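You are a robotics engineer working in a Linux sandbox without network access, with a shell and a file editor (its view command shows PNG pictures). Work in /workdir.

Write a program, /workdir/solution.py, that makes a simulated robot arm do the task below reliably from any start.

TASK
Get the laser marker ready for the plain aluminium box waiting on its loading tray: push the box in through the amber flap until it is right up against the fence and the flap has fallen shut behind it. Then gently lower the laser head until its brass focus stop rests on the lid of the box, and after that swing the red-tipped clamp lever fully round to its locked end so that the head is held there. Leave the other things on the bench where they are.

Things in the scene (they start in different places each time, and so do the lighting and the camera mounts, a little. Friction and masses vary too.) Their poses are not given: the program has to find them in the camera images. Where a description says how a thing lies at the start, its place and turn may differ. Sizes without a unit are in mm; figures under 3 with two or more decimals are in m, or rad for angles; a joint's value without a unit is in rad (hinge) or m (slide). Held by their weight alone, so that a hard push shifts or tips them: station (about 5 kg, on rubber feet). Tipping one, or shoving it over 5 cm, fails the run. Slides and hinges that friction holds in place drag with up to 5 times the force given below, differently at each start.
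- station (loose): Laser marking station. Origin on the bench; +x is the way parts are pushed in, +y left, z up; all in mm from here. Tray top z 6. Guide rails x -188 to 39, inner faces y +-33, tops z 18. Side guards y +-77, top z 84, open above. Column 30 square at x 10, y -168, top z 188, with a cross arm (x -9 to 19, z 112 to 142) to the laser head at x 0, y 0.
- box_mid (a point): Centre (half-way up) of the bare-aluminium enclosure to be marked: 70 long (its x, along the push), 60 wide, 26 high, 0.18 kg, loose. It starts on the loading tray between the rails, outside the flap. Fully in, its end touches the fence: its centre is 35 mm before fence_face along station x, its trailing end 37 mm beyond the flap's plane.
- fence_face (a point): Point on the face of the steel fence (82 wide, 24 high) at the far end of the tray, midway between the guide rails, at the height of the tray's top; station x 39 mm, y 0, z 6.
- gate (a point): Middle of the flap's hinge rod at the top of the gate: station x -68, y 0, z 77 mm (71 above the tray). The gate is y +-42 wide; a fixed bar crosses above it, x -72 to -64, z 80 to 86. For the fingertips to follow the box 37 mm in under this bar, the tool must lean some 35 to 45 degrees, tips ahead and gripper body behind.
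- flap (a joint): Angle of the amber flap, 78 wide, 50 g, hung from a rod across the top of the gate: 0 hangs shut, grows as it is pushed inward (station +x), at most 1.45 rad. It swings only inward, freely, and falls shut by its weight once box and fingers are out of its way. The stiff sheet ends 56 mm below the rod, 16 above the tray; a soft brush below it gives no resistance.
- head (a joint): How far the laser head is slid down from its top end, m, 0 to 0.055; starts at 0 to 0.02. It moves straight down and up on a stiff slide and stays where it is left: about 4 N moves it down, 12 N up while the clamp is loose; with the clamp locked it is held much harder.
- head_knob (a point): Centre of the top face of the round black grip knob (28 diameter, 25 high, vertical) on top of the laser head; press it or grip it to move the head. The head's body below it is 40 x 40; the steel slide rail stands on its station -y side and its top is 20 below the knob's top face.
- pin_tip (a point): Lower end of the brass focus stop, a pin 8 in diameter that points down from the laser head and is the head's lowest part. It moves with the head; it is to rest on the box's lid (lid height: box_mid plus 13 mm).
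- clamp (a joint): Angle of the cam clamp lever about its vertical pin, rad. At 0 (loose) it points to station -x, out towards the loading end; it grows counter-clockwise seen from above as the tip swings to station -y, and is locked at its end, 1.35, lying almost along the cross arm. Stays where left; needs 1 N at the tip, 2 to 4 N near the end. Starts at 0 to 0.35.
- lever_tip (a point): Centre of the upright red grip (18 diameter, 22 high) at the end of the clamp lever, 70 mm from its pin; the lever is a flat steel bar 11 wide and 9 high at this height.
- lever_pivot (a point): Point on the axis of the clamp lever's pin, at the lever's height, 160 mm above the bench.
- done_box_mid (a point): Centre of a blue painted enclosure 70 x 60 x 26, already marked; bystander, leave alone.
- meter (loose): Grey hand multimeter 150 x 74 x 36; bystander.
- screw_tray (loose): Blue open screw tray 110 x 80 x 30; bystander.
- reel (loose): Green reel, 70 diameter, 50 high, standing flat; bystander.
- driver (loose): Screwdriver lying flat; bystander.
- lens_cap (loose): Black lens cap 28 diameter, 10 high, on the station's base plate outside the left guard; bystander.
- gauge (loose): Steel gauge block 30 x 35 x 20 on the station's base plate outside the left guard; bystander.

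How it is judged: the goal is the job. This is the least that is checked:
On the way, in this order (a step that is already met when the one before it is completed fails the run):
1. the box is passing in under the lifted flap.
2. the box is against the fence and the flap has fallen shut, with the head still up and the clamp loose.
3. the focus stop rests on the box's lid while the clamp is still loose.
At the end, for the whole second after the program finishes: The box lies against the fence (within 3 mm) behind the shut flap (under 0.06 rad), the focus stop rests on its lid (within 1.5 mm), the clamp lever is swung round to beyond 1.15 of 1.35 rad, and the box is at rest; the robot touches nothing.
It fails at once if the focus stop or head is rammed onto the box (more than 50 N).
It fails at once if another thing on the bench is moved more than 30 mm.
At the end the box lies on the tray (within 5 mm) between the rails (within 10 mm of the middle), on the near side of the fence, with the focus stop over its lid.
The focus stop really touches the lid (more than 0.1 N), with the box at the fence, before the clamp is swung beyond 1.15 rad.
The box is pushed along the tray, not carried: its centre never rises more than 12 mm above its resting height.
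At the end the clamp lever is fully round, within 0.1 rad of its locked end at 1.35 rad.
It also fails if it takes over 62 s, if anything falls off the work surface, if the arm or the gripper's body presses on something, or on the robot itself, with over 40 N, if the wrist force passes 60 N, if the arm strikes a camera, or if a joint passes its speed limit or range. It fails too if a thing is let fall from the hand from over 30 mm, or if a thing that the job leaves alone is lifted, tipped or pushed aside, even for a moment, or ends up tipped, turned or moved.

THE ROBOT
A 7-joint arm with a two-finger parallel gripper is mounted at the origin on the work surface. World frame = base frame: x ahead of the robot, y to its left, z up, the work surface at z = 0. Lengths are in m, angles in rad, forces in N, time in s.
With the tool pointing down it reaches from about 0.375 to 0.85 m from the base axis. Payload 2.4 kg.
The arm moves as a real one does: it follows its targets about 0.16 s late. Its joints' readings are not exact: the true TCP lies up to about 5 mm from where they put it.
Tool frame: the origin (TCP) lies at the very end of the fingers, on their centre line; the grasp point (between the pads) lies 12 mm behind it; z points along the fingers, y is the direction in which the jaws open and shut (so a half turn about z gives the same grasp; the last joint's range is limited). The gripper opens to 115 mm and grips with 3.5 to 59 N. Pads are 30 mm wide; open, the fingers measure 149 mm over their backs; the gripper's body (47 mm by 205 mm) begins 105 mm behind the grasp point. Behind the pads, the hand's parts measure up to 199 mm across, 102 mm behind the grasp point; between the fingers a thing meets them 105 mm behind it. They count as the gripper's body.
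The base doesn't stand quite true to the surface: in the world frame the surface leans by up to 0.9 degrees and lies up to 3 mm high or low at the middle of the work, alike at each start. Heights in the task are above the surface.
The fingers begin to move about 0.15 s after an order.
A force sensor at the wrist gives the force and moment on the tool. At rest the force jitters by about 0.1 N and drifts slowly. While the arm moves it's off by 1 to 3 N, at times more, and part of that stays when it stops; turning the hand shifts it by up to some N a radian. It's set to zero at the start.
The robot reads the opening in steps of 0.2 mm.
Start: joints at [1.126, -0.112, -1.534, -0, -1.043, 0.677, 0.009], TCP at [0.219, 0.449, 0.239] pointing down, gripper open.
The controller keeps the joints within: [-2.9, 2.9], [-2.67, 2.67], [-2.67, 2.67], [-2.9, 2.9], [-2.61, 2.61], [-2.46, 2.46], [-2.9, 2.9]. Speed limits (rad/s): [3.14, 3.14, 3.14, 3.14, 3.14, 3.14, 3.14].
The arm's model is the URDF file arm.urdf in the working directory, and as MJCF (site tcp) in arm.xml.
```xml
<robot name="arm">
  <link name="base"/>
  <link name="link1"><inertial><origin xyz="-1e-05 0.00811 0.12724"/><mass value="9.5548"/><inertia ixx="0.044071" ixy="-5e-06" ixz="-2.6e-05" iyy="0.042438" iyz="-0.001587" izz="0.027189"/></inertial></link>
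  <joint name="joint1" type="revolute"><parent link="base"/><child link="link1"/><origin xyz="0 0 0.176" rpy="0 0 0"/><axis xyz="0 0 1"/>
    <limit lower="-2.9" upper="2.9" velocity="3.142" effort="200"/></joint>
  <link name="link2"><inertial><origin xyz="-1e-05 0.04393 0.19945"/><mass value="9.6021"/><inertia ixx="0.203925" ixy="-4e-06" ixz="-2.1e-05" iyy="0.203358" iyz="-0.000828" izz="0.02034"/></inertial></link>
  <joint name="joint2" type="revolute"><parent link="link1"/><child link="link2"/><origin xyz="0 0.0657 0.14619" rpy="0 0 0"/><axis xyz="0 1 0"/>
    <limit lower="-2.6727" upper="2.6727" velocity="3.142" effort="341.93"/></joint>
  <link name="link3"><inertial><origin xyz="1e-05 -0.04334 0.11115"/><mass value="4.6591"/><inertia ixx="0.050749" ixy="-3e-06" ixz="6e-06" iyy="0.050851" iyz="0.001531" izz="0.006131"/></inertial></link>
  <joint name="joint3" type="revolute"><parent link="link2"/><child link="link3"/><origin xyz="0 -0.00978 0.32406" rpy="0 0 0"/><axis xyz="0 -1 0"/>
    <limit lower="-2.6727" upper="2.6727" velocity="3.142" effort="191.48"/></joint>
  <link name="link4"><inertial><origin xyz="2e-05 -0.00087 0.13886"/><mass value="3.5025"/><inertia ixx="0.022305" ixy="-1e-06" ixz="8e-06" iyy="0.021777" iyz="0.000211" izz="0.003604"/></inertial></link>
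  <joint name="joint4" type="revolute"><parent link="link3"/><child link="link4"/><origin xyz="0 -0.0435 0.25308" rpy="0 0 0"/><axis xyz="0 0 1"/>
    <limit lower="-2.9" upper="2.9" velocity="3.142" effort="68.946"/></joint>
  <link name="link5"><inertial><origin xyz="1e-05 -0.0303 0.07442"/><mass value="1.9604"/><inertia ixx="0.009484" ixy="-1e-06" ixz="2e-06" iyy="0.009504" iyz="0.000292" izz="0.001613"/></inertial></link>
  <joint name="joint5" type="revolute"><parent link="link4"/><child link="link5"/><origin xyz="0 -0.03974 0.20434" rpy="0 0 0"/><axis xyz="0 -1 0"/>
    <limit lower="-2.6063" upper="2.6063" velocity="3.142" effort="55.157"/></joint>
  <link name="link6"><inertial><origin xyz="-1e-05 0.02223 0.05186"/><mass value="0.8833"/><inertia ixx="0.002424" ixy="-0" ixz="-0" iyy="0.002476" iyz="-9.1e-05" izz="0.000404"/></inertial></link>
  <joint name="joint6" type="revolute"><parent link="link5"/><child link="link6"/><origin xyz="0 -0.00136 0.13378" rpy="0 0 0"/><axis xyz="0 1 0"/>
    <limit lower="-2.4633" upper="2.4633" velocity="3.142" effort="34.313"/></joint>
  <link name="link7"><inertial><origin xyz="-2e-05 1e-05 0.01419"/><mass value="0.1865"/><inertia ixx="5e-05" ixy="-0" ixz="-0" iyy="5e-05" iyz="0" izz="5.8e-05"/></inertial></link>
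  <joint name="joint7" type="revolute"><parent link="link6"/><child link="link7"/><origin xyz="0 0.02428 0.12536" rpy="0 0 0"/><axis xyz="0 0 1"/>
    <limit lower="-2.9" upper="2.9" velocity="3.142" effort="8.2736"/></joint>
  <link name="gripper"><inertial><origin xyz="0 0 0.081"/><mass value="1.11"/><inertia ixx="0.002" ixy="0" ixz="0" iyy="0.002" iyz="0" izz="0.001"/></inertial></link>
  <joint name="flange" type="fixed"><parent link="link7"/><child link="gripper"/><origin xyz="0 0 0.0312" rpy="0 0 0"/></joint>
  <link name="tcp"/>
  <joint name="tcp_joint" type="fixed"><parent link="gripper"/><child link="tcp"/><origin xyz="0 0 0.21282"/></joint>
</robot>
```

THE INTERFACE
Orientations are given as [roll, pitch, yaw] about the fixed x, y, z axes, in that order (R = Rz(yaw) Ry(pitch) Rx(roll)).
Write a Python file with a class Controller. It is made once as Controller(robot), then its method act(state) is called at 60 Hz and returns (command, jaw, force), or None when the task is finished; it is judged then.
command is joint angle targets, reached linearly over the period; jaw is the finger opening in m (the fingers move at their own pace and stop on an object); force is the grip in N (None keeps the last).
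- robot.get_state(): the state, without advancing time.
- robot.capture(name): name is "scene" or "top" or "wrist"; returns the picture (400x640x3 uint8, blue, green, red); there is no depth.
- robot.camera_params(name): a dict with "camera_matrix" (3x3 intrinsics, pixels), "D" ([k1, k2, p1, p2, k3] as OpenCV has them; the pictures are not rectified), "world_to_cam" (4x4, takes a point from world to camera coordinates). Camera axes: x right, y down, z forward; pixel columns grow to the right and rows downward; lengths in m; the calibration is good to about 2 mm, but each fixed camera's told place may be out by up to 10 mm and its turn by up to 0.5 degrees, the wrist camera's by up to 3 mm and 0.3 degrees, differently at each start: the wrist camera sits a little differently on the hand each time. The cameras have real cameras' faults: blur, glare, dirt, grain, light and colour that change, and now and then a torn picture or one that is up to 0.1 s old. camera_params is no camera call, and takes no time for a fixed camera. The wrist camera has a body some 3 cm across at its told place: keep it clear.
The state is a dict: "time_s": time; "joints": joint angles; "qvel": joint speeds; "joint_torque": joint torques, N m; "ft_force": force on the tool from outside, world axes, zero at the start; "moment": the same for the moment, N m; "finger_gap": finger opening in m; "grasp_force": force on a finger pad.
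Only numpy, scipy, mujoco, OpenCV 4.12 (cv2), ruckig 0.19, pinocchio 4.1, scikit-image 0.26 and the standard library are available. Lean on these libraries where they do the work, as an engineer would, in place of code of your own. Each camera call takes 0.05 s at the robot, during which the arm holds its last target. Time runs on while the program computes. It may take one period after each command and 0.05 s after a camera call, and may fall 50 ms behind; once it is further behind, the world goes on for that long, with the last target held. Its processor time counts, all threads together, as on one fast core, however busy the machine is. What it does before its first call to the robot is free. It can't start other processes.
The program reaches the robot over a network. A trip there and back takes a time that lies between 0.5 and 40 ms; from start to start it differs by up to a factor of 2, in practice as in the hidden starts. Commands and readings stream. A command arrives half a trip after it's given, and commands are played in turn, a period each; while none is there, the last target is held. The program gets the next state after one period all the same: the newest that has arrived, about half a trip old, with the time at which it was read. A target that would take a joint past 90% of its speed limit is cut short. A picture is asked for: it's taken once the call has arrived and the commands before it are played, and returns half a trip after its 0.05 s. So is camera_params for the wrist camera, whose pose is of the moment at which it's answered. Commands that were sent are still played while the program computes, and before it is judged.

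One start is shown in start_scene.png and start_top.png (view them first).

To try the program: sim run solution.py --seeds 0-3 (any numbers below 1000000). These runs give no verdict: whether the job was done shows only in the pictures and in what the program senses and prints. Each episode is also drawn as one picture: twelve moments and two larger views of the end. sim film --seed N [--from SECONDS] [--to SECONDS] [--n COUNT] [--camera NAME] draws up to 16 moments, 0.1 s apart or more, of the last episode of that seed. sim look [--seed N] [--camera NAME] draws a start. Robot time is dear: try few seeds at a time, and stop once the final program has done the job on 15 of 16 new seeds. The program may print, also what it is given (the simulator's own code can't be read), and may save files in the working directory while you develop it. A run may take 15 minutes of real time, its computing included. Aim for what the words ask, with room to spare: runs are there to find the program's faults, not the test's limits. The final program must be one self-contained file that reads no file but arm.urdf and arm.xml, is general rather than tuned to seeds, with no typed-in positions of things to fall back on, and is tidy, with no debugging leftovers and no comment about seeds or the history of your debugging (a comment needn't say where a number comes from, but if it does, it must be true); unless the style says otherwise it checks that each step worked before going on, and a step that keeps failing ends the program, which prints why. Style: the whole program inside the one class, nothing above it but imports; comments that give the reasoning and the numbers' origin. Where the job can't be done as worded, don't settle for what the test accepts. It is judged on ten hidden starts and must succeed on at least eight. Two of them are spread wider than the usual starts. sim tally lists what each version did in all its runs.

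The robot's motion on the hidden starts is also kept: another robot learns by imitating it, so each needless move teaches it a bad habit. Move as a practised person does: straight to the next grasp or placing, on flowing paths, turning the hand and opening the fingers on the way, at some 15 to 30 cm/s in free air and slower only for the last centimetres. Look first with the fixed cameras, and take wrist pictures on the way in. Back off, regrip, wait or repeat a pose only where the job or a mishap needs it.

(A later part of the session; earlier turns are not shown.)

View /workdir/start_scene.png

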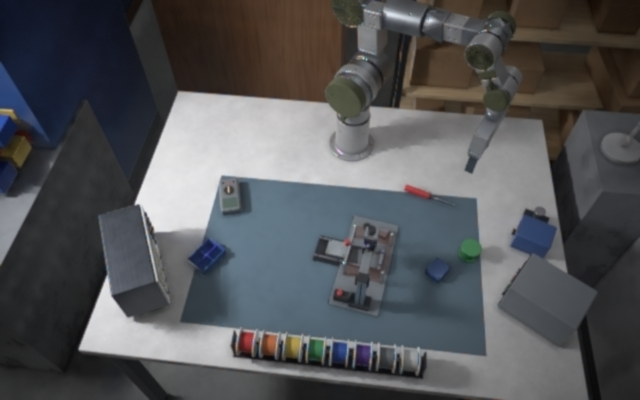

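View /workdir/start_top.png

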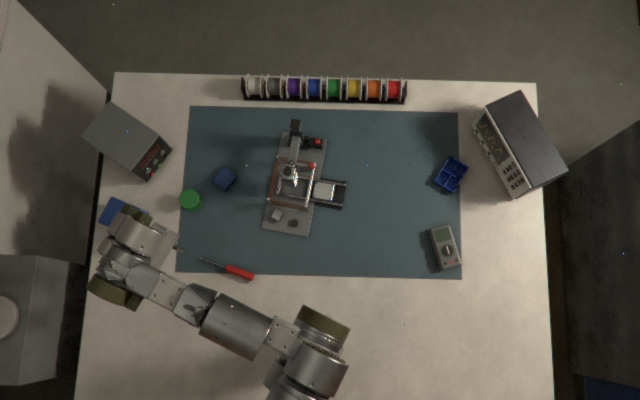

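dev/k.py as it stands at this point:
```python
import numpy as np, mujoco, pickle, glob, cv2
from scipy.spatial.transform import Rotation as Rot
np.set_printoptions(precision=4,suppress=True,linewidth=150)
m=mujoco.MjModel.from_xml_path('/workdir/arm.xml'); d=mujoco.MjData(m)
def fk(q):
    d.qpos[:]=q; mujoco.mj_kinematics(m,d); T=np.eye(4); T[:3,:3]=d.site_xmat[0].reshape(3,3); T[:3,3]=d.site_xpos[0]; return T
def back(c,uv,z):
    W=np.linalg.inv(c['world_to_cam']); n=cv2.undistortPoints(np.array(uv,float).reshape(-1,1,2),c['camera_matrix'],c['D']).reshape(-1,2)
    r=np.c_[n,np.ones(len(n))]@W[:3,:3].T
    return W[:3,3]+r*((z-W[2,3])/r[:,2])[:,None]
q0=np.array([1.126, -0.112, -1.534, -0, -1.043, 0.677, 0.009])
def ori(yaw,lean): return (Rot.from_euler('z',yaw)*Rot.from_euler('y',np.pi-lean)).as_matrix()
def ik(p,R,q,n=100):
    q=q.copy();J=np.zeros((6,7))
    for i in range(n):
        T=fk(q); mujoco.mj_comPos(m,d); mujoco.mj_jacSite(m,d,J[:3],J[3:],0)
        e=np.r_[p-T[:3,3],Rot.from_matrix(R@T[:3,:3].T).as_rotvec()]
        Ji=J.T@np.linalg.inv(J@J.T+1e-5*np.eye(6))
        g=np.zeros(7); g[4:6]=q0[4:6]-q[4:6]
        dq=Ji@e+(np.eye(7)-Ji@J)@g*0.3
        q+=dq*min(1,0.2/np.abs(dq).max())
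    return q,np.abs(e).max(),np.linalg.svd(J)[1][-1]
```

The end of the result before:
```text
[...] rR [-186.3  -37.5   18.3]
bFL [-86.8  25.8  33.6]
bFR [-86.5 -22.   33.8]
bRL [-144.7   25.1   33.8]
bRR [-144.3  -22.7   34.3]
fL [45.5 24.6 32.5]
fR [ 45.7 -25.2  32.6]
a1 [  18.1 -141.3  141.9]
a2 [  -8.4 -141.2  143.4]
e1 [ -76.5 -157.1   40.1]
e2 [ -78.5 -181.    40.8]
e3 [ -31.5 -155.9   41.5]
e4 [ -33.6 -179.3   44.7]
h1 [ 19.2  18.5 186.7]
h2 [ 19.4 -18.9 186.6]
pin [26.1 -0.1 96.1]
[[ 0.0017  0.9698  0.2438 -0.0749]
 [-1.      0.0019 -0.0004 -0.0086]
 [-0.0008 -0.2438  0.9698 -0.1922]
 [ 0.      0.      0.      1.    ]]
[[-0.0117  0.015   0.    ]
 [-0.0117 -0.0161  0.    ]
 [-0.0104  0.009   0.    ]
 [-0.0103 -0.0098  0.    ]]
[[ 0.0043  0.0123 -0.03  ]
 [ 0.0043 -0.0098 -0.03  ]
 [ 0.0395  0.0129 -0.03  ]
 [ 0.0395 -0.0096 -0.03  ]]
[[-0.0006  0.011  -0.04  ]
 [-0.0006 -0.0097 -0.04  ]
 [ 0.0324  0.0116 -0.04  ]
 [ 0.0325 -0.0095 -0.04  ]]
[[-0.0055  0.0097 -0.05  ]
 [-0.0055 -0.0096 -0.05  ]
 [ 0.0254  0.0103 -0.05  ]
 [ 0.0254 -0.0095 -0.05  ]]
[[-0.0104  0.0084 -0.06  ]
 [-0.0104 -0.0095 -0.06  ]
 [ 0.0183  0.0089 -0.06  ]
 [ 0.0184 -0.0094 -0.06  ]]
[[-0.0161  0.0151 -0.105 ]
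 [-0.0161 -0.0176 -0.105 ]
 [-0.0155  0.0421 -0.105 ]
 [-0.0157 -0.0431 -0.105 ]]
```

```bash
cd /workdir; cat > solution.py <<'E'
import cv2
import mujoco
import numpy as np
from scipy import fft, ndimage, signal
from scipy.optimize import least_squares
from scipy.spatial.transform import Rotation


class Controller:
    """Loads the laser marker: box in, head down, clamp locked.

    All three steps are pushes with the shut fingertips, each ended by feel.
    The fixed cameras find the station roughly; one look with the wrist camera
    on the way in places it relative to the hand, which takes out most of the
    arm's own error. From then on everything is planned in the station's frame.

    A hand pose is (x, y, z, yaw, lean, roll) in that frame. With all angles
    zero the tool points down with the wrist camera on its +x side; lean puts
    the tips ahead and the body behind. Units are m, rad, N and s.
    """

    class Failure(Exception):
        """A step that could not be done; the message says why."""

    PERIOD = 1 / 60
    TRIES = 3

    # From the task's description.
    TRAY_Z = 0.006
    LID_Z = 0.032
    BOX_LENGTH, BOX_WIDTH = 0.070, 0.060
    FENCE_X = 0.039
    GATE_X = -0.068
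    LEVER_LENGTH = 0.070
    LEVER_TOP_Z = 0.171
    GRIP_RADIUS = 0.009
    LOCKED = 1.35

    # Triangulated from wrist pictures of the station, and of the fingers.
    PIVOT = np.array([0.0, -0.040])
    TIP_HALF_WIDTH = 0.013
    KNOB_UP_Z = 0.225
    KNOB_DOWN_Z = 0.175

    # Straight edges (mm), each with the brighter side usually on its left seen
    # from above. The first group is the outline on the plane of the tray's top.
    OUTLINE = [
        ((79, -198, 6), (79, 168, 6)), ((79, 168, 6), (-89, 168, 6)),
        ((-89, 168, 6), (-89, 53, 6)), ((-89, -53, 6), (-89, -198, 6)),
        ((-89, -198, 6), (79, -198, 6)),
        ((-188, 51, 6), (-92, 51, 6)), ((-92, -51, 6), (-188, -51, 6)),
        ((-188, -51, 6), (-188, 51, 6)),
    ]
    RAISED_EDGES = [
        ((-95, 41, 18), (-186, 41, 18)), ((-186, -41, 18), (-95, -41, 18)),
        ((-64, -70, 86), (-64, 70, 86)),
    ]
    # Boxes (mm, two corners) that can hide those edges: head, cross arm,
    # column, stop button, the walls of the guard, and the gauge block's place.
    BLOCKS = [
        ((-24, -32, 60), (24, 24, 225)), ((-11, -150, 110), (21, -30, 144)),
        ((-12, -190, 6), (32, -140, 190)), ((-80, -184, 6), (-30, -154, 50)),
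        ((-73, -82, 6), (-65, 82, 85)), ((-73, 72, 6), (69, 82, 87)),
        ((-73, -82, 6), (69, -72, 87)), ((59, -82, 6), (69, 82, 87)),
    ]

    # The plan view that is searched: 4 mm cells (about one pixel of the fixed
    # cameras) over the bench in front of the robot, and a turn in 3 degree steps.
    CELL = 0.004
    PLAN_ORIGIN = np.array([0.15, -0.64])
    PLAN_SHAPE = (216, 320)
    YAWS = np.radians(np.arange(0, 360, 3))

    # Speeds of the fingertips, and of the hand's turning.
    FREE_SPEED = 0.28
    TURN_SPEED = 1.0
    CREEP_SPEED = 0.008

    START_LEAN, END_LEAN = np.radians([30, 52])
    WRIST_DISTANCE = 0.369  # from the TCP back to joint 6, in arm.xml
    FLIP = np.diag([-1.0, 1.0, -1.0])

    def __init__(self, robot):
        self.robot = robot
        self.model = mujoco.MjModel.from_xml_path("arm.xml")
        self.data = mujoco.MjData(self.model)
        self.templates = self.outline_templates()
        self.edge_points, self.edge_tangents = self.sample_edges(
            np.array(self.OUTLINE + self.RAISED_EDGES) / 1000, 0.004)
        self.state = None
        self.steps = self.job()

    def act(self, state):
        self.state = state
        try:
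            next(self.steps)
        except StopIteration:
            return None
        except self.Failure as failure:
            print(f"Stopped: {failure}")
            return None
        return self.target, 0.0, 20.0

    # ------------------------------------------------------------------ the job

    def job(self):
        self.target = np.array(self.state["joints"])
        self.home = self.target.copy()
        self.station = self.find_station()
        self.skew = self.choose_skew()
        yield from self.go_and_look()
        yield from self.load_box()
        yield from self.lower_head()
        yield from self.lock_clamp()
        print("Done: box at the fence, flap shut, head on the lid, clamp locked.")

    def choose_skew(self):
        """Turn of the hand off the push line that keeps the wrist in easy reach."""
        def strain(skew):
            wrist = self.to_world(self.push_pose(self.FENCE_X - self.BOX_LENGTH, skew))
            radius = np.hypot(*(wrist[:2, 3] - self.WRIST_DISTANCE * wrist[:2, 2]))
            return max(radius - 0.82, 0.42 - radius, 0) + 0.02 * abs(skew)
        return min(np.radians(np.arange(-20, 21, 2)), key=strain)

    def go_and_look(self):
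        """Fly to a view above the tray; find station, box and lever from there."""
        look = self.pose(-0.200, 0.020, 0.150, self.skew, np.radians(25))
        # The way there stays above the knob until the hand is past the head.
        via = self.pose(-0.090, 0.080, 0.260, self.skew, np.radians(15))
        yield from self.travel([(via, self.FREE_SPEED), (look, 0.22)], blend=0.7)
        yield from self.settle()
        fits = []
        for _ in range(2 * self.TRIES):
            view = self.view("wrist")
            station = self.fit_station(view)
            if station is None:
                continue
            # Two pictures must agree, as one alone may be torn or stale.
            if any(np.abs(station - other)[:3, 3].max() < 0.0015 for other in fits):
                self.station = station
                self.mount = view["world_to_cam"] @ self.forward(self.state["joints"])
                self.wrist_lens = view
                self.box_end = self.find_box(view)
                self.lever = self.find_lever(view, station)
                if self.box_end is not None and self.lever is not None:
                    return
            fits.append(station)
        raise self.Failure("the wrist camera cannot make out station, box and lever")

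    def push_pose(self, box_end, skew, lift=0.0):
        """Hand pose with the fingertips on the box's trailing end at this x."""
        end = self.FENCE_X - self.BOX_LENGTH
        lean = np.interp(box_end, [-0.150, end - 0.015], [self.START_LEAN, self.END_LEAN])
        z = self.TRAY_Z + 0.007 + self.TIP_HALF_WIDTH * np.sin(lean)
        ahead = min(self.TIP_HALF_WIDTH, (self.LID_Z - z) / np.sin(lean)) * np.cos(lean)
        ahead = ahead * np.cos(skew) + 0.016 * abs(np.sin(skew))
        return self.pose(box_end - ahead, 0.0, z + lift, skew, lean)

    def load_box(self):
        end = self.FENCE_X - self.BOX_LENGTH
        start = self.box_end
        for _ in range(self.TRIES):
            near = end - 0.007
            way = [(self.push_pose(start - 0.025, self.skew, lift=0.025), 0.20),
                   (self.push_pose(start - 0.015, self.skew), 0.10),
                   (self.push_pose(start + 0.003, self.skew), 0.05)]
            way += [(self.push_pose(x, self.skew), 0.08) for x in np.linspace(start + 0.010, near, 8)]
            way.append((self.push_pose(end + 0.010, self.skew), self.CREEP_SPEED))
            goal = self.push_pose(end, self.skew)
            felt = yield from self.feel(way, goal, np.array([1.0, 0, 0]), rise=6.0, limit=20.0)
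            short = goal[0] - self.hand()[0]
            print(f"Box: stop felt {felt}, {short * 1000:.1f} mm short of the planned place.")
            here = self.commanded()
            out = self.pose(-0.105, 0, 0.040, self.skew, self.END_LEAN - 0.05)
            glance = self.pose(-0.125, 0, 0.085, self.skew, np.radians(42))
            yield from self.travel([(here - [0.010, 0, 0, 0, 0, 0], 0.08), (out, 0.15), (glance, 0.15)], blend=0.3)
            if self.flap_is_shut() and felt and abs(short) < 0.008:
                return
            start = self.GATE_X - 0.015
        raise self.Failure("the box does not reach the fence with the flap shut behind it")

    def lever_pose(self, angle, z=0.153):
        """Hand pose with the fingers' camera side against the grip at this angle."""
        radial = -np.array([np.cos(angle), np.sin(angle)])
        tangent = np.array([np.sin(angle), -np.cos(angle)])
        x, y = (self.PIVOT + self.LEVER_LENGTH * radial
                - (self.GRIP_RADIUS + self.TIP_HALF_WIDTH) * tangent)
        return self.pose(x, y, z, angle - np.pi / 2)

    def lower_head(self):
        yaw = self.lever_pose(self.lever)[3]
        goal = self.pose(0, 0, self.KNOB_DOWN_Z, yaw)
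        way = [(self.pose(-0.115, 0, 0.225, 0.6 * yaw, np.radians(12)), self.FREE_SPEED),
               (self.pose(-0.045, 0, self.KNOB_UP_Z + 0.030, 0.9 * yaw), 0.22),
               (self.pose(0, 0, self.KNOB_UP_Z + 0.022, yaw), 0.15),
               (self.pose(0, 0, self.KNOB_UP_Z, yaw), 0.07),
               (self.pose(0, 0, self.KNOB_DOWN_Z + 0.007, yaw), 0.02),
               (self.pose(0, 0, self.KNOB_DOWN_Z - 0.020, yaw), self.CREEP_SPEED)]
        felt = yield from self.feel(way, goal, np.array([0, 0, -1.0]), rise=7.0, limit=32.0)
        short = self.hand()[2] - goal[2]
        print(f"Head: stop felt {felt}, {short * 1000:.1f} mm short of the planned place.")

    def lock_clamp(self):
        here = self.commanded()
        behind = self.lever - 0.17
        way = [(here + [0, 0, 0.020, 0, 0, 0], 0.10),
               (self.lever_pose(behind, here[2] + 0.015), 0.16),
               (self.lever_pose(behind), 0.10),
               (self.lever_pose(self.lever + 0.03), 0.05)]
        way += [(self.lever_pose(a), 0.06) for a in np.linspace(self.lever + 0.1, self.LOCKED - 0.1, 12)]
        way += [(self.lever_pose(a), self.CREEP_SPEED) for a in self.LOCKED + np.array([0.0, 0.1])]
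        goal = self.lever_pose(self.LOCKED)
        tangent = np.array([np.sin(self.LOCKED), -np.cos(self.LOCKED), 0])
        felt = yield from self.feel(way, goal, tangent, rise=7.0, limit=26.0)
        short = (goal - self.hand())[:3] @ tangent
        print(f"Clamp: stop felt {felt}, {short * 1000:.1f} mm short of the planned place.")
        clear = self.commanded() - np.r_[0.012 * tangent, 0, 0, 0]
        yield from self.travel([(clear, 0.08), (clear + [-0.01, 0, 0.060, 0, 0, 0], 0.16)], blend=0.3)
        yield from self.settle()
        view = self.view("wrist")
        print("lever", self.find_lever(view, self.station))

    # ------------------------------------------------------------------- motion

    @staticmethod
    def pose(x, y, z, yaw=0.0, lean=0.0):
        return np.array([x, y, z, yaw, lean, 0.0])

    @staticmethod
    def frame(rotation, position):
        transform = np.eye(4)
        transform[:3, :3], transform[:3, 3] = rotation, position
        return transform

    def to_world(self, pose):
        turn = Rotation.from_euler("ZYX", pose[3:] * [1, -1, 1]).as_matrix()
        return self.station @ self.frame(turn @ self.FLIP, pose[:3])

    def to_pose(self, joints):
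        local = np.linalg.solve(self.station, self.forward(joints))
        angles = Rotation.from_matrix(local[:3, :3] @ self.FLIP).as_euler("ZYX")
        return np.r_[local[:3, 3], angles * [1, -1, 1]]

    def hand(self):
        return self.to_pose(self.state["joints"])

    def commanded(self):
        return self.to_pose(self.target)

    def forward(self, joints):
        self.data.qpos[:] = joints
        mujoco.mj_kinematics(self.model, self.data)
        tcp = self.data.site("tcp")
        return self.frame(tcp.xmat.reshape(3, 3), tcp.xpos)

    def inverse(self, goal, joints):
        """Damped least squares from nearby joints. The spare freedom draws elbow
        and wrist slowly towards the start posture, far from their limits."""
        joints = joints.copy()
        jacobian = np.zeros((6, 7))
        for pull in (0.03, 0.0, 0.0):
            now = self.forward(joints)
            mujoco.mj_comPos(self.model, self.data)
            mujoco.mj_jacSite(self.model, self.data, jacobian[:3], jacobian[3:], 0)
            error = np.r_[goal[:3, 3] - now[:3, 3],
                          Rotation.from_matrix(goal[:3, :3] @ now[:3, :3].T).as_rotvec()]
            solver = jacobian.T @ np.linalg.inv(jacobian @ jacobian.T + 1e-4 * np.eye(6))
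            posture = pull * np.array([0, 0, 3, 0, 1, 1, 0]) * (self.home - joints)
            joints += solver @ error + posture - solver @ (jacobian @ posture)
        low, high = self.model.jnt_range.T
        joints = np.clip(joints, low + 0.03, high - 0.03)
        if np.linalg.norm(self.forward(joints)[:3, 3] - goal[:3, 3]) > 0.003:
            raise self.Failure("the station stands out of the arm's reach")
        return joints

    def trajectory(self, way, blend):
        """One pose a period along (pose, speed) legs, from rest to rest. A Hann
        window `blend` seconds long rounds the corners and the changes of speed."""
        poses = np.array([self.commanded()] + [pose for pose, _ in way])
        legs = np.diff(poses, axis=0)
        seconds = np.maximum(np.linalg.norm(legs[:, :3], axis=1) / [speed for _, speed in way],
                             np.linalg.norm(legs[:, 3:], axis=1) / self.TURN_SPEED)
        knots = np.r_[0, np.cumsum(seconds)]
        window = signal.windows.hann(round(blend / self.PERIOD))
        times = np.arange(-blend, knots[-1] + blend + self.PERIOD, self.PERIOD)
        return np.transpose([np.convolve(np.interp(times, knots, axis), window / window.sum(), "valid")
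                             for axis in poses.T])[2:]

    def force(self):
        return self.station[:3, :3].T @ self.state["ft_force"]

    def travel(self, way, blend):
        """Move through free air."""
        for pose in self.trajectory(way, blend):
            self.target = self.inverse(self.to_world(pose), self.target)
            yield

    def feel(self, way, goal, direction, rise, limit):
        """Follow a way that runs a little past `goal`, until a hard stop is felt."""
        drags = []
        for pose in self.trajectory(way, 0.4):
            self.target = self.inverse(self.to_world(pose), self.target)
            yield
            drags.append(-self.force() @ direction)
            near = np.linalg.norm((self.hand() - goal)[:3]) < 0.025
            if near and len(drags) > 40 and drags[-1] > np.median(drags[-40:-15]) + rise:
                return True
            if np.linalg.norm(self.force()) > limit:
                return False
        return False

    def settle(self):
        """Let the arm, which runs 0.16 s late, catch up with its target."""
        for _ in range(12):
            yield

    # ------------------------------------------------------------------- vision

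    def view(self, name):
        return {"image": self.robot.capture(name), **self.robot.camera_params(name)}

    @staticmethod
    def project(view, points, frame=np.eye(4)):
        """Pixels of points that are given in `frame`."""
        to_camera = view["world_to_cam"] @ frame
        local = points @ to_camera[:3, :3].T + to_camera[:3, 3]
        flat = local[..., :2] / local[..., 2:]
        # The lenses are told with radial distortion only.
        k1, k2, _, _, k3 = view["D"]
        r2 = np.minimum((flat ** 2).sum(-1, keepdims=True), 2.0)
        flat = flat * (1 + r2 * (k1 + r2 * (k2 + r2 * k3)))
        return flat * np.diag(view["camera_matrix"])[:2] + view["camera_matrix"][:2, 2]

    @staticmethod
    def colours(image, pixels):
        """Colours at a two-dimensional array of pixels."""
        return cv2.remap(image.astype(np.float32), pixels.astype(np.float32), None,
                         cv2.INTER_LINEAR, borderMode=cv2.BORDER_REPLICATE)

    @staticmethod
    def opponent(bgr):
        """Brightness and two colour differences; the latter count double, as the
        grey plate may be no brighter than the mat but is never as blue."""
        return bgr @ np.array([[1 / 3, -1, -0.5], [1 / 3, 0, 1], [1 / 3, 1, -0.5]], np.float32) * [1, 2, 2]

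    @staticmethod
    def sample_edges(edges, spacing):
        points, tangents = [], []
        for start, end in edges:
            length = np.linalg.norm(end - start)
            count = int(length / spacing)
            points.append(np.linspace(start, end, count + 2)[1:-1])
            tangents.append(np.tile((end - start) / length, (count, 1)))
        return np.vstack(points), np.vstack(tangents)

    def outline_templates(self):
        """Spectra of the station's outline at each yaw. An edge is coded by twice
        its normal's angle, so that it matches whichever side is the brighter."""
        points, tangents = self.sample_edges(np.array(self.OUTLINE) / 1000, 0.001)
        points, normals = points[:, 0] + 1j * points[:, 1], 1j * tangents[:, 0] - tangents[:, 1]
        spectra = []
        for turn in np.exp(1j * self.YAWS):
            cells = points * turn / self.CELL
            template = np.zeros(self.PLAN_SHAPE, np.complex64)
            np.add.at(template, (np.rint(cells.real).astype(int), np.rint(cells.imag).astype(int)),
                      (normals * turn) ** 2 / len(points))
            spectra.append(fft.fft2(template).conj())
        return np.array(spectra)

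    def outline_scores(self, view, yaws=slice(None)):
        """How well the outline matches a picture, from -1 to 1, by yaw, x and y."""
        cells = np.moveaxis(np.indices(self.PLAN_SHAPE), 0, -1) * self.CELL + self.PLAN_ORIGIN
        plane = np.dstack([cells, np.full(self.PLAN_SHAPE, self.TRAY_Z)])
        plan = self.opponent(self.colours(view["image"], self.project(view, plane)))
        plan = cv2.GaussianBlur(plan.astype(np.float32), (0, 0), 1.0)
        gradient = np.gradient(plan, axis=0) + 1j * np.gradient(plan, axis=1)
        # Any edge well above the picture's grain counts alike, faint or strong.
        power = (np.abs(gradient) ** 2).sum(-1)
        field = (gradient ** 2).sum(-1) / (power + 2 * np.median(power) + 4)
        return fft.ifft2(self.templates[yaws] * fft.fft2(field.astype(np.complex64))).real

    def flat_frame(self, yaw, cell):
        return self.frame(Rotation.from_euler("z", yaw).as_matrix(),
                          np.r_[self.PLAN_ORIGIN + self.CELL * np.asarray(cell), 0])

    def find_station(self):
        """Rough frame of the station: where both fixed cameras see its outline."""
        for _ in range(self.TRIES):
            scores = [self.outline_scores(self.view(name)) for name in ("top", "scene")]
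            # Each camera's told pose may put the station some 2 cm out.
            slack = np.ones((9, 9), np.uint8)
            joint = sum(np.array([cv2.dilate(np.ascontiguousarray(s), slack) for s in score]) for score in scores)
            turn, *cell = np.unravel_index(joint.argmax(), joint.shape)
            if joint.max() > 0.5:
                peaks = [self.peak_near(score[turn:turn + 1], cell, 4)[1] for score in scores]
                return self.flat_frame(self.YAWS[turn], np.mean(peaks, axis=0))
        raise self.Failure("the fixed cameras do not show the station")

    @staticmethod
    def peak_near(scores, cell, reach):
        """Yaw index and cell of the best score within `reach` cells of `cell`."""
        low = np.maximum(np.rint(cell).astype(int) - reach, 0)
        part = scores[:, low[0]:low[0] + 2 * reach + 1, low[1]:low[1] + 2 * reach + 1]
        turn, *offset = np.unravel_index(part.argmax(), part.shape)
        return turn, low + offset

    def visible(self, view, station, points):
        """Which points are in the picture and hidden by neither station nor hand."""
        eye = np.linalg.inv(view["world_to_cam"] @ station)[:3, 3]
        corners = (np.array(self.BLOCKS) / 1000)[None] - points[:, None, None]
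        crossings = corners / (eye - points)[:, None, None]
        enter, leave = crossings.min(2).max(-1), crossings.max(2).min(-1)
        hidden = ((enter < leave) & (leave > 0.02)).any(1)
        u, v = self.project(view, points, station).T
        fingers = (v > 215) & (np.abs(u - 310) < 50 + 0.3 * (v - 215))
        return ~hidden & ~fingers & (u > 8) & (u < 632) & (v > 8) & (v < 320)

    def fit_station(self, view):
        """Frame of the station from a wrist picture, or None if it fits badly."""
        yaw = np.arctan2(self.station[1, 0], self.station[0, 0])
        yaws = (round(yaw / self.YAWS[1]) + np.arange(-3, 4)) % len(self.YAWS)
        turn, cell = self.peak_near(self.outline_scores(view, yaws),
                                    (self.station[:2, 3] - self.PLAN_ORIGIN) / self.CELL, 10)
        return self.fit_edges(view, self.flat_frame(self.YAWS[yaws[turn]], cell))

    def fit_edges(self, view, guess):
        """Refine a frame by moving the model's edges onto the picture's."""
        seen = self.visible(view, guess, self.edge_points)
        points, tangents = self.edge_points[seen], self.edge_tangents[seen]
        image = cv2.GaussianBlur(view["image"], (0, 0), 0.8)
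        # The guess is good to about 1 cm and 2 degrees, and the bench is within
        # about half a degree of level.
        doubt = np.array([0.01, 0.01, 0.01, 0.003, 0.003, 0.04])

        def moved(change):
            return guess @ self.frame(Rotation.from_rotvec(change[3:]).as_matrix(), change[:3])

        change = np.zeros(6)
        for reach in (10, 5, 3):
            pixels = self.project(view, points, moved(change))
            along = self.project(view, points + 0.001 * tangents, moved(change)) - pixels
            normals = along[:, ::-1] * [1, -1] / np.linalg.norm(along, axis=1, keepdims=True)
            offsets = np.arange(-reach, reach + 0.1, 0.25)
            profiles = self.opponent(self.colours(image, pixels[:, None] + offsets[:, None] * normals[:, None]))
            slopes = np.linalg.norm(profiles[:, 4:] - profiles[:, :-4], axis=-1)
            found = pixels + offsets[2:-2][slopes.argmax(1), None] * normals
            weights = np.minimum(slopes.max(1) / 10, 1)

            def misses(change):
                return ((self.project(view, points, moved(change)) - found) * normals).sum(1)

            change = least_squares(lambda c: np.r_[weights * misses(c), c / doubt], change,
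                                   loss="soft_l1" if reach > 5 else "cauchy", f_scale=0.7,
                                   x_scale=doubt, max_nfev=8).x
        self.quality = np.mean(np.abs(misses(change)) < 1.0)
        return moved(change) if self.quality > 0.5 else None

    def find_box(self, view):
        """Station x of the box's trailing end: the lid is the bright stretch on the tray."""
        step = 0.001
        xs = np.arange(-0.195, self.GATE_X + 0.002, step)
        ys = np.linspace(-0.4, 0.4, 13) * self.BOX_WIDTH
        grid = np.stack(np.broadcast_arrays(xs[:, None], ys, self.LID_Z), -1)
        brightness = np.median(self.colours(view["image"], self.project(view, grid, self.station)).mean(-1), axis=1)
        slope = ndimage.gaussian_filter1d(brightness, 1.5, order=1)
        length = round(self.BOX_LENGTH / step)
        scores = slope[:-length] - slope[length:]
        self.box_score = scores.max()
        return xs[scores.argmax()] if scores.max() > 3 else None

    def find_lever(self, view, station):
        """Angle of the clamp lever: where on its circle the grip's top is reddest."""
        angles = np.arange(-0.2, self.LOCKED + 0.2, 0.005)
        centres = self.PIVOT - self.LEVER_LENGTH * np.c_[np.cos(angles), np.sin(angles)]
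        disc = np.mgrid[-9:10, -9:10].reshape(2, -1).T / 1000
        disc = disc[np.linalg.norm(disc, axis=1) <= self.GRIP_RADIUS]
        points = np.pad(centres[:, None] + disc, ((0, 0), (0, 0), (0, 1)), constant_values=self.LEVER_TOP_Z - 0.008)
        blue, green, red = np.moveaxis(self.colours(view["image"], self.project(view, points, station)), -1, 0)
        # Amber has more green than blue, red has not.
        redness = np.clip((red - 2 * green + np.minimum(blue, green)) / (red + 20), 0, 0.3).mean(1)
        self.red_score = redness.max()
        if redness.max() < 0.1:
            return None
        return np.average(angles, weights=np.maximum(redness - 0.8 * redness.max(), 0))

    def flap_is_shut(self):
        view = self.view("wrist")
        return True
E
cat > dev/wrap.py <<'E'

_Base=Controller
import pickle, time, types
class Controller(_Base):
    def __init__(s, robot):
        s.log=[]; s.views=[]
        super().__init__(robot)
    def view(s,name):
        v=super().view(name); s.views.append((name,len(s.log),dict(v),getattr(s,'station',None),s.state['joints'])); return v
    def act(s, st):
        try: r=super().act(st)
        except Exception:
            import traceback; print(traceback.format_exc()); r=None
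        s.log.append((st['time_s'],np.array(st['joints']),np.array(st['ft_force']),s.target.copy(),np.array(st['moment'])))
        if r is None:
            keep={k:v for k,v in s.__dict__.items() if k in ('log','views','station','lever','box_end','skew','quality','box_score','red_score','mount')}
            print({k:np.round(keep[k],3) for k in ('lever','box_end','skew','quality','box_score','red_score') if keep.get(k) is not None}, s.station[:3,3].round(4), Rotation.from_matrix(s.station[:3,:3]).as_euler('xyz',degrees=True).round(2))
            fn='/workdir/data/run_%d.pkl'%(time.time_ns()//1000000); print(fn)
            pickle.dump(keep,open(fn,'wb'))
        return r
E
cat > dev/t1.py <<'E'
import os,sys,time; sys.path.insert(0,'/workdir'); sys.path.insert(0,'/workdir/dev'); os.chdir('/workdir')
from k import *
from solution import Controller
cv2.setNumThreads(1)
c=Controller(None)
def V(im,p): return dict(image=im,**p)
def show(S): return (S[:3,3]*1000).round(1), Rot.from_matrix(S[:3,:3]).as_euler('xyz',degrees=True).round(2)
def draw(v,S,sc=2):
    im=cv2.resize(v['image'],None,fx=sc,fy=sc,interpolation=cv2.INTER_CUBIC)
    for p,ok in zip(c.project(v,c.edge_points,S),c.visible(v,S,c.edge_points)):
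        if ok: cv2.circle(im,tuple(np.rint((p+.5)*sc-.5).astype(int).tolist()),1,(0,255,0),-1)
    return im
if __name__=='__main__':
    D=pickle.load(open(glob.glob('data/p0*')[0],'rb')); o=pickle.load(open('data/survey0.pkl','rb'))
    c.view=lambda n:V(*D[n])
    t=time.process_time(); c.station=S0=c.find_station(); print(show(S0),time.process_time()-t,[c.outline_scores(c.view(n)).max() for n in ('top','scene')])
    for i in range(10):
      for k in (0,1):
        c.station=S0; v=V(o[i]['im'][k],o[i]['c']); t=time.process_time(); S=c.fit_station(v); t=time.process_time()-t
        if S is None: print(i,None,c.quality); continue
        c.station=S; print(i,show(S),round(c.quality,2),round(t,3),c.find_box(v),c.find_lever(v,S))
        if i==4: cv2.imwrite('pics/z.png',draw(v,S,3))
E
python dev/t1.py
```

View /workdir/pics/z.png

```text
(array([534., 100.,   0.]), array([ 0.,  0., 72.])) 1.8323066989999997 [np.float32(0.73095155), np.float32(0.7042025)]
0 (array([537.3,  89.6,   5. ]), array([-0.64,  1.17, 71.91])) 0.94 0.063 -0.15099999999999997 0.340040284440377
0 (array([537.3,  89.8,   5.1]), array([-0.72,  1.44, 71.91])) 0.92 0.046 -0.15099999999999997 0.33524624341711734
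1 (array([537.2,  89.9,   6. ]), array([-0.06,  0.83, 71.85])) 0.96 0.048 -0.16399999999999998 0.34115754910975316
1 (array([537.3,  90. ,   6. ]), array([-0.04,  0.99, 71.87])) 0.97 0.049 -0.16299999999999998 0.338653469116872
2 (array([537.9,  90.2,   3.6]), array([ 1.54,  0.8 , 71.88])) 0.82 0.047 -0.15099999999999997 0.27452496411555943
2 None 0.47107438016528924
3 (array([536.5,  88.5,   5.1]), array([ 0.27,  1.07, 71.81])) 0.96 0.049 -0.14999999999999997 0.325079389732487
3 (array([536.4,  88.6,   5.3]), array([ 0.21,  1.1 , 71.82])) 0.96 0.058 -0.14999999999999997 0.327269898930188
4 (array([534.6,  88.3,   1.3]), array([ 1.21,  1.32, 72.2 ])) 0.89 0.062 -0.14999999999999997 0.29749749257653885
4 (array([534.7,  88.2,   1.4]), array([ 1.16,  1.32, 72.18])) 0.89 0.089 -0.14999999999999997 0.29875063592008955
5 (array([534.8,  88.9,   1.8]), array([ 0.81, -0.29, 72.07])) 0.83 0.08 -0.14799999999999996 None
5 (array([534.8,  88.7,   1.8]), array([ 0.81, -0.24, 72.07])) 0.81 0.073 -0.14799999999999996 None
6 (array([536.9,  87.5,   1.8]), array([ 0.78,  0.43, 72.25])) 0.73 0.077 -0.14899999999999997 0.32288704512460764
6 (array([536.8,  87.5,   1.8]), array([ 0.74,  0.66, 72.35])) 0.73 0.074 -0.14999999999999997 0.31846298972260567
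7 (array([532.8,  92.8,  -1.8]), array([ 1.  , -1.33, 72.13])) 0.78 0.081 -0.14899999999999997 None
7 (array([532.9,  92.8,  -1.8]), array([ 1.19, -1.32, 72.23])) 0.77 0.094 -0.14899999999999997 None
8 (array([536.8,  93.3,   2.7]), array([ 0.74,  0.54, 71.59])) 0.84 0.089 -0.15199999999999997 0.666401193573267
8 (array([536.8,  93.3,   2.8]), array([ 0.69,  0.52, 71.56])) 0.82 0.069 -0.15199999999999997 0.6672366065545337
9 (array([538.3,  95.7,   3.4]), array([-1.86,  2.  , 72.22])) 0.83 0.066 -0.14999999999999997 None
9 (array([538.3,  95.7,   3.6]), array([-1.98,  1.93, 72.25])) 0.81 0.081 -0.14899999999999997 None
```

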